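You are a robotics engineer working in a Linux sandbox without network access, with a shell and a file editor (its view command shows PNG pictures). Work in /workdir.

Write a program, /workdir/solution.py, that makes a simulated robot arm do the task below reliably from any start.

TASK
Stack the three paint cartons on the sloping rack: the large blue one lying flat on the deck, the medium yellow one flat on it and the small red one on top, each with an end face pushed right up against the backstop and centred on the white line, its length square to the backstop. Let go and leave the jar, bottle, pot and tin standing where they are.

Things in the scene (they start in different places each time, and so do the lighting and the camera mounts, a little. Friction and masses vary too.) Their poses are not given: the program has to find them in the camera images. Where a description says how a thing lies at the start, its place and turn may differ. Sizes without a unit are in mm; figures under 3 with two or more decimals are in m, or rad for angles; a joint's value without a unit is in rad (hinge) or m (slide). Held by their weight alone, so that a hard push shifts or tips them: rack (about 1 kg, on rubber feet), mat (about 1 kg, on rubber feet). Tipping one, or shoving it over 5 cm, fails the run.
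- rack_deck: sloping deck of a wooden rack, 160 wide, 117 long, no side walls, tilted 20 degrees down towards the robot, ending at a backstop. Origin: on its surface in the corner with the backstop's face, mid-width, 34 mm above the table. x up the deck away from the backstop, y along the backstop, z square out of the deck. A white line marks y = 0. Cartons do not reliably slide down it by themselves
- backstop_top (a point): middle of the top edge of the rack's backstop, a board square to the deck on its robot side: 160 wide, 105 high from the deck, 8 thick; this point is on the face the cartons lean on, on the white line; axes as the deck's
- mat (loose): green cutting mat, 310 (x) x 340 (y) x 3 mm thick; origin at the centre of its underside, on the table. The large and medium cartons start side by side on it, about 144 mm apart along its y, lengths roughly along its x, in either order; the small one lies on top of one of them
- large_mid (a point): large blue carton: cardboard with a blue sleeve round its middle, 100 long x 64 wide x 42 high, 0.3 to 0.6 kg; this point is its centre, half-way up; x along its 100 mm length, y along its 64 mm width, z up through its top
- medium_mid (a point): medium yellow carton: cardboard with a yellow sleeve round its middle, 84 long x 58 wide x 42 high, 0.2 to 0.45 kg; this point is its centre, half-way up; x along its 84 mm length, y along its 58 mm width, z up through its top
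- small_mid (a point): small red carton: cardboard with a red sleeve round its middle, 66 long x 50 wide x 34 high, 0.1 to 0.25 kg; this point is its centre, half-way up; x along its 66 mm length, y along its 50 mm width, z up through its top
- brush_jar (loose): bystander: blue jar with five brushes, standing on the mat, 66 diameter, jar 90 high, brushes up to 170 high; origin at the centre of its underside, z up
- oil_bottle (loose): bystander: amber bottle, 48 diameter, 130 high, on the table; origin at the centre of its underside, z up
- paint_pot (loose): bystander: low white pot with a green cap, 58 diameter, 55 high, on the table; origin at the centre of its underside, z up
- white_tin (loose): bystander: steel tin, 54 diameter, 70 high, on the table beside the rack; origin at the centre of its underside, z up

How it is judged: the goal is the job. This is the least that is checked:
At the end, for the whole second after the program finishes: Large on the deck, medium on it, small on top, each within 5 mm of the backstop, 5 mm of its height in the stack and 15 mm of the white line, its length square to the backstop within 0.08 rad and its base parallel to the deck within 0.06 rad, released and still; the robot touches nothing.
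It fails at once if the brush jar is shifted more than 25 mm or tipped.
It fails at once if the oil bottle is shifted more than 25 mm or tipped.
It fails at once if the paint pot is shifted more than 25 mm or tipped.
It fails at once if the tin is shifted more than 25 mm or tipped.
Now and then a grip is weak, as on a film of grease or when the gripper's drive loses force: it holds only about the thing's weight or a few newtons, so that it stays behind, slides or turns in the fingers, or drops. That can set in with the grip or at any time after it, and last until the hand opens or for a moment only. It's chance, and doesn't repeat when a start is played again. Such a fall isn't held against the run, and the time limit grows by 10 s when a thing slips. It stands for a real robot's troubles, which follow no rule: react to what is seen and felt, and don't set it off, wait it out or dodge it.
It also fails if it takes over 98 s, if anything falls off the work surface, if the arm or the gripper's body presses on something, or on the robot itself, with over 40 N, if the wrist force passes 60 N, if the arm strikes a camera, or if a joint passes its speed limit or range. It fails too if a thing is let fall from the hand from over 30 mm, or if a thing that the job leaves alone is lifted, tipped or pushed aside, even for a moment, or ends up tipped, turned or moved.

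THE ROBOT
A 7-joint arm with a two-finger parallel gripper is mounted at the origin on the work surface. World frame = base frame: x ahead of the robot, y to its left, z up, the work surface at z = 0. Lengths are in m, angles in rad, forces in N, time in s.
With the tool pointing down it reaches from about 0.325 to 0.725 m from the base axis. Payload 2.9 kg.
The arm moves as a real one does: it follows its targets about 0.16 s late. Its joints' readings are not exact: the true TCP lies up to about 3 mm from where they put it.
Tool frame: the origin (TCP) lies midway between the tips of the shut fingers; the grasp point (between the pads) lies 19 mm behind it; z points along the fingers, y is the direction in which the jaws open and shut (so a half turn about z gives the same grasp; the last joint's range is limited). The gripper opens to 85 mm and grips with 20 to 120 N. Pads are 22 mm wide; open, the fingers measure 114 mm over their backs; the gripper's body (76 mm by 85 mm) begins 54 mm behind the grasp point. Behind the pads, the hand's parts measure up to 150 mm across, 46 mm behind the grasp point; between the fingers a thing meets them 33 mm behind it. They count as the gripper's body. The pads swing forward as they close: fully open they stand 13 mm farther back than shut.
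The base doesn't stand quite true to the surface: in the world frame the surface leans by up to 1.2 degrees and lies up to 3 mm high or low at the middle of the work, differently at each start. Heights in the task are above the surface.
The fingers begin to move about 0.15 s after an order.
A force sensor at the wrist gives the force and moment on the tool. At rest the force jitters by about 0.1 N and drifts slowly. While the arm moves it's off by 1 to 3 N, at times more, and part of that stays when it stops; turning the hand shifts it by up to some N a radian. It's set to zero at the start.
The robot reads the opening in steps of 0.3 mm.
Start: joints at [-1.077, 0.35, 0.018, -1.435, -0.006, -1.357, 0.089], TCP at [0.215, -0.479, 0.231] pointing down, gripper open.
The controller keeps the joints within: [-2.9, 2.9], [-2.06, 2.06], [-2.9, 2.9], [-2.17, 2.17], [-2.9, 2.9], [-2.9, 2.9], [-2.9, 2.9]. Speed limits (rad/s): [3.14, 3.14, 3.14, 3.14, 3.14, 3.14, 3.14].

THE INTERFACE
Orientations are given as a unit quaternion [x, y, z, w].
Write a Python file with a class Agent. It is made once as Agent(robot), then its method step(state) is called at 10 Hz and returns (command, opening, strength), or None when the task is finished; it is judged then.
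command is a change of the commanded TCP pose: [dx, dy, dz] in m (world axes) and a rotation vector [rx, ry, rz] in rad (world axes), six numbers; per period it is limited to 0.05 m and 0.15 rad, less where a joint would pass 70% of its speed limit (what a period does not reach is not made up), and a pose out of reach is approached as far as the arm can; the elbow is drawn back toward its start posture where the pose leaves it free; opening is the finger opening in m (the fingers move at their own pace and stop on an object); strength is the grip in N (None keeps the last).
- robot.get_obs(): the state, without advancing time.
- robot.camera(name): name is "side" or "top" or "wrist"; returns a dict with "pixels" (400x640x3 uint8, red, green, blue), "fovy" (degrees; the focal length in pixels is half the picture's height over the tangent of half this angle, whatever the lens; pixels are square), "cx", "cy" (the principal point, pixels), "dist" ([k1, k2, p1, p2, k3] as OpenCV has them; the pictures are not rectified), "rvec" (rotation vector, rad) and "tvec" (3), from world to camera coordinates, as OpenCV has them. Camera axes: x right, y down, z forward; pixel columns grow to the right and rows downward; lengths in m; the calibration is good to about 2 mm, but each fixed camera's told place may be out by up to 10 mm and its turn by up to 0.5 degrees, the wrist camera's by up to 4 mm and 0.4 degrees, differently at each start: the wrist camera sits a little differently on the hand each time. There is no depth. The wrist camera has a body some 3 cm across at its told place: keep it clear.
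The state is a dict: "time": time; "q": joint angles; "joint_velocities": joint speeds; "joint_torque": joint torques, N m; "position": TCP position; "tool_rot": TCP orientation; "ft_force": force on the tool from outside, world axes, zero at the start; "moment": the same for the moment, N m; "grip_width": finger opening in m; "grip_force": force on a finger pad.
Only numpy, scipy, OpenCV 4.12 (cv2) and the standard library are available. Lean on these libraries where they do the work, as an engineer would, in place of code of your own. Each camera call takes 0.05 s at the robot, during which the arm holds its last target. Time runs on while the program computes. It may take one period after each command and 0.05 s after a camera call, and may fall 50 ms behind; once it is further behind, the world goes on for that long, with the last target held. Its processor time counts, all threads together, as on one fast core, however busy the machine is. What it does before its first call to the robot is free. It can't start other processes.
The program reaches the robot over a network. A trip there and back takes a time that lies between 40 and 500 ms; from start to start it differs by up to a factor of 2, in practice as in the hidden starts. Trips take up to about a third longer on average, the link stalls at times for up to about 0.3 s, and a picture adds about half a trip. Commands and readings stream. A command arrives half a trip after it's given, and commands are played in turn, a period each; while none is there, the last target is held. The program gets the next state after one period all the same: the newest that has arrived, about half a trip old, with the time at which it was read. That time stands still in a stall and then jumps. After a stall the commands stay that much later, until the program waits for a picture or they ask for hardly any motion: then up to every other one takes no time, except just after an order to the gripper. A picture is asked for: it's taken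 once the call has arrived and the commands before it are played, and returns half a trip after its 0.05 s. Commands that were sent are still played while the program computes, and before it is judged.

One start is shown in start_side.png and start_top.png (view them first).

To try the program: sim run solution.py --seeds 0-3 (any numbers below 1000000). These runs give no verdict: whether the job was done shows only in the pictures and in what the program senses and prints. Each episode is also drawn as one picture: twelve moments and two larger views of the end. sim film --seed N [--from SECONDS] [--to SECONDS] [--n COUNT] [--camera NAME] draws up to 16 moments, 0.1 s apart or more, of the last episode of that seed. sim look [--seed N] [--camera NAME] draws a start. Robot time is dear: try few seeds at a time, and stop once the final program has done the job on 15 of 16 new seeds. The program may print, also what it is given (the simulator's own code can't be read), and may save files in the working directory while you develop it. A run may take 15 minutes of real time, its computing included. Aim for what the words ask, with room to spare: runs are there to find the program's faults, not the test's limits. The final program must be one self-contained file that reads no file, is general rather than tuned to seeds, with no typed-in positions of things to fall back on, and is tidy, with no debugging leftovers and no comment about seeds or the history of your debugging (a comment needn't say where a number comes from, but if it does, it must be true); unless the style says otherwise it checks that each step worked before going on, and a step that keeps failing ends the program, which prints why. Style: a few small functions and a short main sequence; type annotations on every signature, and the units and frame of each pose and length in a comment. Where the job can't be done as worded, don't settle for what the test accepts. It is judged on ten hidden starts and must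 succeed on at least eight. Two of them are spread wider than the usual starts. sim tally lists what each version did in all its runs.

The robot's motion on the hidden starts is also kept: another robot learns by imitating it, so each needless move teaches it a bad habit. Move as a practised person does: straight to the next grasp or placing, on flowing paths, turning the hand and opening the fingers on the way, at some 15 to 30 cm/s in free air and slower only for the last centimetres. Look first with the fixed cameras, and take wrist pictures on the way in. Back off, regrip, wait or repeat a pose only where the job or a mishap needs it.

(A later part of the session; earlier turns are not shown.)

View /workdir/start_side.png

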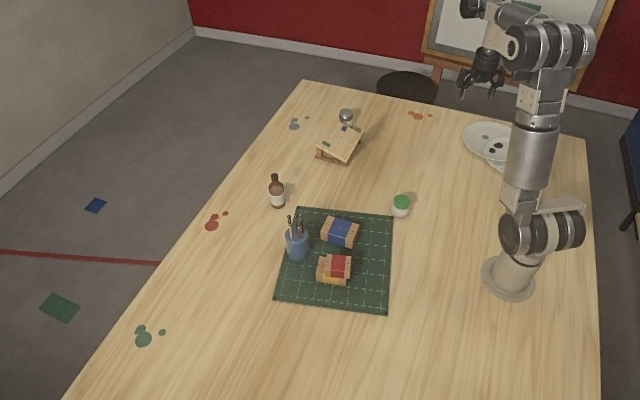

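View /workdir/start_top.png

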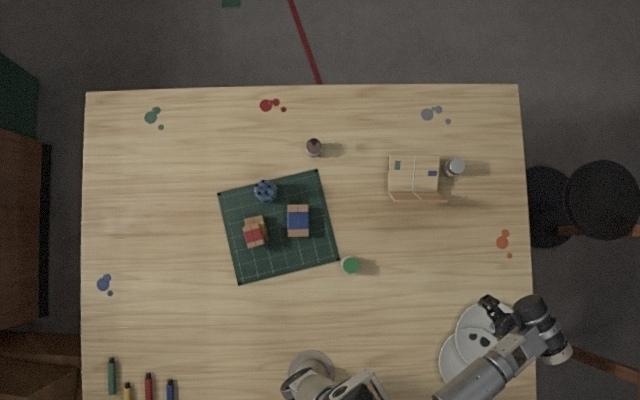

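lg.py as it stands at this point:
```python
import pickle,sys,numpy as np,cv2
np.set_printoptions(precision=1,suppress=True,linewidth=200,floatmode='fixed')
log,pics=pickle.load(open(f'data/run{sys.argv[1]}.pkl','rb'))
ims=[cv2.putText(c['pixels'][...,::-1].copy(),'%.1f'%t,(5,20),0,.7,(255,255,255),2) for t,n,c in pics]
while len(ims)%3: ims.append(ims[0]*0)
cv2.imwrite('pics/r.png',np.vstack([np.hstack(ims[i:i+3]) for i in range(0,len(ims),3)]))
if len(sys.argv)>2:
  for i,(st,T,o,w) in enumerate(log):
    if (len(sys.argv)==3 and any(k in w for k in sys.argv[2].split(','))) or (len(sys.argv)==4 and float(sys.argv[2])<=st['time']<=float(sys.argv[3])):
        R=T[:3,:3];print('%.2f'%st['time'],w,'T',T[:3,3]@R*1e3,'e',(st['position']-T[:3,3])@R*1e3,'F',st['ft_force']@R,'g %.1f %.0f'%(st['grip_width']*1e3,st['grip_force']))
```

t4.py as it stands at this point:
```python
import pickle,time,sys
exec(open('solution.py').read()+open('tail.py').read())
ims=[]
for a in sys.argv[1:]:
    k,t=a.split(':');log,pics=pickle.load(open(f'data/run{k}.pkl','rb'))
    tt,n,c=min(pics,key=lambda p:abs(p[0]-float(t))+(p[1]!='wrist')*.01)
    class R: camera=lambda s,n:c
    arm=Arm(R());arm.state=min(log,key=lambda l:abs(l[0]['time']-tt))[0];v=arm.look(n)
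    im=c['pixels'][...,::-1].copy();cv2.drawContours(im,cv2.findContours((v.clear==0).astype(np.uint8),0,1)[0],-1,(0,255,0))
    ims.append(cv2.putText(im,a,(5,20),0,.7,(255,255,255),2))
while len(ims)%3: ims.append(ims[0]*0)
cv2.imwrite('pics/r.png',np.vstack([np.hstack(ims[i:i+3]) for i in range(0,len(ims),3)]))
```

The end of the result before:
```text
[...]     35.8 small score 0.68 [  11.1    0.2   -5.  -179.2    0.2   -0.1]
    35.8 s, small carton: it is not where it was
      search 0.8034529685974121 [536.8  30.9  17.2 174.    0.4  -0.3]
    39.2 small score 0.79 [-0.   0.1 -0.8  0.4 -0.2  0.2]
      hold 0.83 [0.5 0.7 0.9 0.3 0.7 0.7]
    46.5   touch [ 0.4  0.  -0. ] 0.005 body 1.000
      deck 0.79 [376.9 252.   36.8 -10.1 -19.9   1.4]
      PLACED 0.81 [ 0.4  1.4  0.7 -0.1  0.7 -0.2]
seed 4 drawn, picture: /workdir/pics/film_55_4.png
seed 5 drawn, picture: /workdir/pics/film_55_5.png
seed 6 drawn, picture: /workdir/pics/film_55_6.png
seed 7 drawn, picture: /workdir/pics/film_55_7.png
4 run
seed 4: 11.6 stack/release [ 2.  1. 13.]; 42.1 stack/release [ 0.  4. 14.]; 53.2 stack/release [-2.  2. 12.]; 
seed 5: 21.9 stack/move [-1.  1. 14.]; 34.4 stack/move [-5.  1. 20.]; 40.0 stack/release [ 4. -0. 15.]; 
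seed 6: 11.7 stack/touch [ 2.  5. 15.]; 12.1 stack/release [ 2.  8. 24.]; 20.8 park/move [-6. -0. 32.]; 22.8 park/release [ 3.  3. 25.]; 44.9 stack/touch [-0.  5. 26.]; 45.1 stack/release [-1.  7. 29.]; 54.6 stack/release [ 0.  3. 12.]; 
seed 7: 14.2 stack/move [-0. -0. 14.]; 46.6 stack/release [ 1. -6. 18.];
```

```bash
cd /workdir; python3 lg.py 6 42.9 45.4; echo; python3 lg.py 6 10 12.4;echo; python3 lg.py 5 38.3 40.3; python3 t4.py 7:7.1 7:7.6 7:35.7 6:20.4 6:20.8 6:42.5 6:46 5:14.5 5:20
```

View /workdir/pics/r.png

```text
42.91 transfer/stack/move T [ 537.1 -298.8  -26.3] e [10.5 -1.6 20.2] F [-0.8 -0.2 -0.7] g 48.7 62
43.02 transfer/stack/move T [ 534.3 -296.4  -36.5] e [12.6 -1.2 24.6] F [-0.5  0.3 -1.0] g 48.7 62
43.11 transfer/stack/move T [ 531.5 -293.9  -46.7] e [14.1 -1.3 28.0] F [-0.9 -0.1 -0.8] g 48.7 62
43.21 transfer/stack/move T [ 529.7 -293.9  -50.0] e [12.5 -1.2 24.6] F [-1.1  0.5 -1.0] g 48.7 62
43.32 transfer/stack/move T [ 528.7 -293.8  -51.9] e [ 9.3 -1.1 18.2] F [-0.8 -0.7 -1.2] g 48.7 62
43.41 transfer/stack/move T [ 528.4 -293.8  -52.4] e [ 5.8 -1.0 11.7] F [-0.9  0.2 -1.9] g 48.7 62
43.52 transfer/stack/touch T [ 527.2 -293.8  -52.4] e [ 4.0 -0.8  5.8] F [-1.1  0.0 -2.0] g 48.7 62
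43.59 transfer/stack/touch T [ 526.0 -293.9  -52.3] e [ 4.1 -0.6  3.4] F [-1.1  0.1 -1.7] g 48.7 62
43.59 transfer/stack/touch T [ 524.8 -293.9  -52.3] e [ 5.3 -0.6  3.4] F [-1.1  0.1 -1.7] g 48.7 62
43.82 transfer/stack/touch T [ 523.6 -293.9  -52.3] e [ 5.6 -0.2  0.4] F [1.2 1.4 7.7] g 48.7 63
43.91 transfer/stack/touch T [ 522.5 -293.9  -52.3] e [ 6.7 -0.2  0.1] F [ 1.7  1.9 12.6] g 48.7 63
44.02 transfer/stack/touch T [ 522.0 -293.9  -52.3] e [ 7.3 -0.2  0.0] F [ 2.7  1.9 16.2] g 48.7 64
44.12 transfer/stack/touch T [ 528.8 -293.8  -52.4] e [ 0.3 -0.2  0.2] F [ 3.9  1.5 15.7] g 48.7 64
44.21 transfer/stack/touch T [ 528.8 -293.8  -53.6] e [ 0.2 -0.2  1.4] F [ 4.8  0.9 15.5] g 48.7 64
44.32 transfer/stack/touch T [ 528.8 -293.8  -54.8] e [ 0.2 -0.2  2.7] F [ 4.6  0.8 15.8] g 48.7 64
44.42 transfer/stack/touch T [ 528.8 -293.8  -56.0] e [ 0.3 -0.3  3.9] F [ 4.3  0.9 16.7] g 48.7 64
44.51 transfer/stack/touch T [ 528.8 -293.8  -56.7] e [ 0.3 -0.2  4.4] F [ 3.9  0.6 17.2] g 48.7 64
44.60 transfer/stack/touch T [ 528.8 -293.7  -57.2] e [ 0.4 -0.3  5.0] F [ 2.9  1.7 15.9] g 48.7 64
44.71 transfer/stack/touch T [ 528.8 -293.7  -57.7] e [ 0.5 -0.3  5.3] F [ 1.6  2.5 19.2] g 48.7 64
44.82 transfer/stack/touch T [ 528.8 -293.7  -58.2] e [ 0.7 -0.4  5.6] F [ 0.8  3.7 22.6] g 48.7 65
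44.92 transfer/stack/touch T [ 528.8 -293.8  -53.0] e [ 0.6 -0.4  0.3] F [-0.2  4.9 25.5] g 48.7 65
45.02 transfer/stack/release T [ 528.8 -293.8  -53.0] e [ 0.7 -0.4  0.2] F [-0.6  6.2 28.4] g 48.7 65
45.10 transfer/stack/release T [ 528.8 -293.8  -53.0] e [ 0.8 -0.4  0.1] F [-0.7  6.6 29.1] g 48.7 65
45.20 transfer/stack/release T [ 528.8 -293.8  -53.0] e [ 0.7 -0.3  0.1] F [-1.0  5.7 28.4] g 48.7 65
45.31 transfer/stack/release T [ 528.8 -293.8  -53.0] e [ 0.7 -0.3  0.1] F [-1.6  6.7 27.5] g 48.7 65

10.02 transfer/stack/move T [ 509.4 -293.6 -275.5] e [ 8.4 -0.2  8.7] F [-2.9  0.2 -3.1] g 62.7 66
10.12 transfer/stack/touch T [ 508.3 -293.6 -275.1] e [5.7 0.1 4.1] F [-2.7 -0.0 -2.6] g 62.7 66
10.21 transfer/stack/touch T [ 507.1 -293.6 -274.8] e [4.6 0.1 1.4] F [-2.6 -0.5 -2.7] g 62.7 66
10.32 transfer/stack/touch T [ 506.0 -293.6 -274.5] e [ 4.6  0.2 -0.2] F [-2.6 -0.3 -2.7] g 62.7 66
10.41 transfer/stack/touch T [ 504.8 -293.6 -274.1] e [ 4.8  0.2 -0.9] F [-2.8 -0.3 -2.5] g 62.7 66
10.48 transfer/stack/touch T [ 503.8 -293.6 -273.8] e [ 4.7  0.3 -1.5] F [-2.5  0.2 -2.6] g 62.7 66
10.61 transfer/stack/touch T [ 503.2 -293.6 -273.6] e [ 3.1  0.5 -2.0] F [-2.6 -0.4 -2.6] g 62.7 66
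10.72 transfer/stack/touch T [ 502.8 -293.6 -273.5] e [ 2.8  0.5 -2.3] F [ 0.2 -0.1  1.2] g 62.7 67
10.82 transfer/stack/touch T [ 502.3 -293.6 -273.4] e [ 3.2  0.5 -2.4] F [ 2.2 -0.8 -0.1] g 62.7 67
10.92 transfer/stack/touch T [ 505.6 -293.6 -274.4] e [-0.1  0.5 -1.3] F [ 1.8 -1.8 -2.0] g 62.7 66
11.02 transfer/stack/touch T [ 505.3 -293.6 -275.5] e [0.1 1.4 0.2] F [ 2.2 -2.0 -3.6] g 62.7 66
11.12 transfer/stack/touch T [ 505.0 -293.6 -276.7] e [0.4 3.1 1.4] F [ 2.0 -1.8 -3.8] g 62.7 66
11.22 transfer/stack/touch T [ 504.6 -293.6 -277.8] e [0.7 4.0 2.4] F [ 2.8 -0.5 -2.6] g 62.7 67
11.30 transfer/stack/touch T [ 504.4 -293.6 -278.5] e [0.9 4.0 3.0] F [ 3.5 -0.7 -4.0] g 62.7 66
11.41 transfer/stack/touch T [ 504.3 -293.6 -279.0] e [1.1 4.0 3.4] F [ 3.0 -0.7 -3.8] g 62.7 66
11.51 transfer/stack/touch T [ 504.1 -293.6 -279.4] e [1.3 4.0 3.8] F [ 2.6 -0.6 -3.8] g 62.7 66
11.62 transfer/stack/touch T [ 504.0 -293.6 -279.9] e [1.5 3.9 4.0] F [2.2 1.7 3.0] g 62.7 67
11.72 transfer/stack/touch T [ 505.0 -293.6 -276.4] e [0.4 3.9 0.2] F [ 2.0  5.5 15.4] g 62.7 69
11.82 transfer/stack/release T [ 505.0 -293.6 -276.4] e [0.4 3.9 0.1] F [ 1.8  6.3 20.0] g 62.7 69
11.90 transfer/stack/release T [ 505.0 -293.6 -276.4] e [0.4 3.8 0.1] F [ 1.5  7.2 23.3] g 62.7 69
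12.01 transfer/stack/release T [ 505.0 -293.6 -276.4] e [0.3 3.8 0.1] F [ 1.9  7.9 23.7] g 62.7 69
12.12 transfer/stack/release T [ 505.0 -293.6 -276.4] e [0.3 3.8 0.1] F [ 2.4  8.4 24.2] g 62.7 70
12.22 transfer/stack/move T [ 507.1 -293.6 -271.2] e [-2.4 -0.6 -4.6] F [ 2.6 -1.6  1.3] g 75.4 0
12.22 transfer/stack/move T [ 512.5 -293.8 -255.6] e [ -5.5  -0.8 -15.2] F [ 2.0 -1.3  1.4] g 76.3 0

38.37 transfer/stack/move T [410.6 390.1 -38.4] e [ 8.1  0.9 18.1] F [-0.8 -0.6 -2.1] g 56.7 64
38.47 transfer/stack/move T [410.4 390.0 -38.8] e [ 5.3  0.5 10.9] F [-0.7 -0.9 -2.4] g 56.7 64
38.58 transfer/stack/touch T [409.2 390.0 -38.8] e [4.0 0.4 5.3] F [-1.1 -1.2 -2.1] g 56.7 64
38.67 transfer/stack/touch T [408.0 390.0 -38.7] e [3.9 0.4 2.4] F [-1.4 -0.7 -1.9] g 56.7 64
38.77 transfer/stack/touch T [406.8 390.0 -38.7] e [4.9 0.4 1.1] F [-1.0 -0.7 -1.9] g 56.7 64
38.88 transfer/stack/touch T [405.6 389.9 -38.7] e [5.7 0.4 0.6] F [-0.9 -0.8 -1.7] g 56.7 64
38.96 transfer/stack/touch T [404.5 389.9 -38.7] e [5.7 0.4 0.4] F [-1.2 -0.4 -1.9] g 56.7 64
39.08 transfer/stack/touch T [403.9 389.9 -38.7] e [4.4 0.4 0.3] F [-0.9 -0.6 -1.7] g 56.7 64
39.17 transfer/stack/touch T [403.4 389.9 -38.7] e [4.4 0.4 0.3] F [ 0.6 -0.3 -1.8] g 56.7 64
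39.27 transfer/stack/touch T [402.9 389.9 -38.7] e [4.8 0.2 0.2] F [ 1.0 -0.0 -0.3] g 56.7 64
39.38 transfer/stack/touch T [402.4 389.8 -38.7] e [5.3 0.1 0.2] F [2.0 0.7 0.4] g 56.7 64
39.47 transfer/stack/touch T [407.4 390.0 -38.7] e [ 0.3 -0.2  0.3] F [3.4 2.0 0.7] g 56.7 64
39.57 transfer/stack/touch T [407.4 390.0 -39.9] e [ 0.1 -0.2  1.6] F [5.7 2.4 1.4] g 56.7 64
39.68 transfer/stack/touch T [407.4 390.0 -41.1] e [-0.1 -0.2  2.9] F [5.9 3.5 2.8] g 56.7 64
39.77 transfer/stack/touch T [407.4 390.0 -38.9] e [ 0.3 -0.2  0.3] F [4.7 3.4 7.5] g 56.7 64
39.88 transfer/stack/release T [407.4 390.0 -38.9] e [ 0.3 -0.1  0.2] F [ 3.5 -0.1 14.0] g 56.7 65
39.98 transfer/stack/release T [407.4 390.0 -38.9] e [ 0.3 -0.1  0.1] F [ 4.1 -0.2 15.1] g 56.7 65
40.08 transfer/stack/release T [407.4 390.0 -38.9] e [ 0.3 -0.1  0.2] F [ 3.9  0.1 11.2] g 56.7 65
40.17 transfer/stack/release T [407.4 390.0 -38.9] e [-0.6 -0.9 -0.6] F [0.9 0.5 0.9] g 60.3 0
40.27 transfer/stack/move T [407.8 390.0 -33.3] e [-2.7 -2.1 -6.9] F [-0.9 -2.1  1.0] g 74.2 0
```

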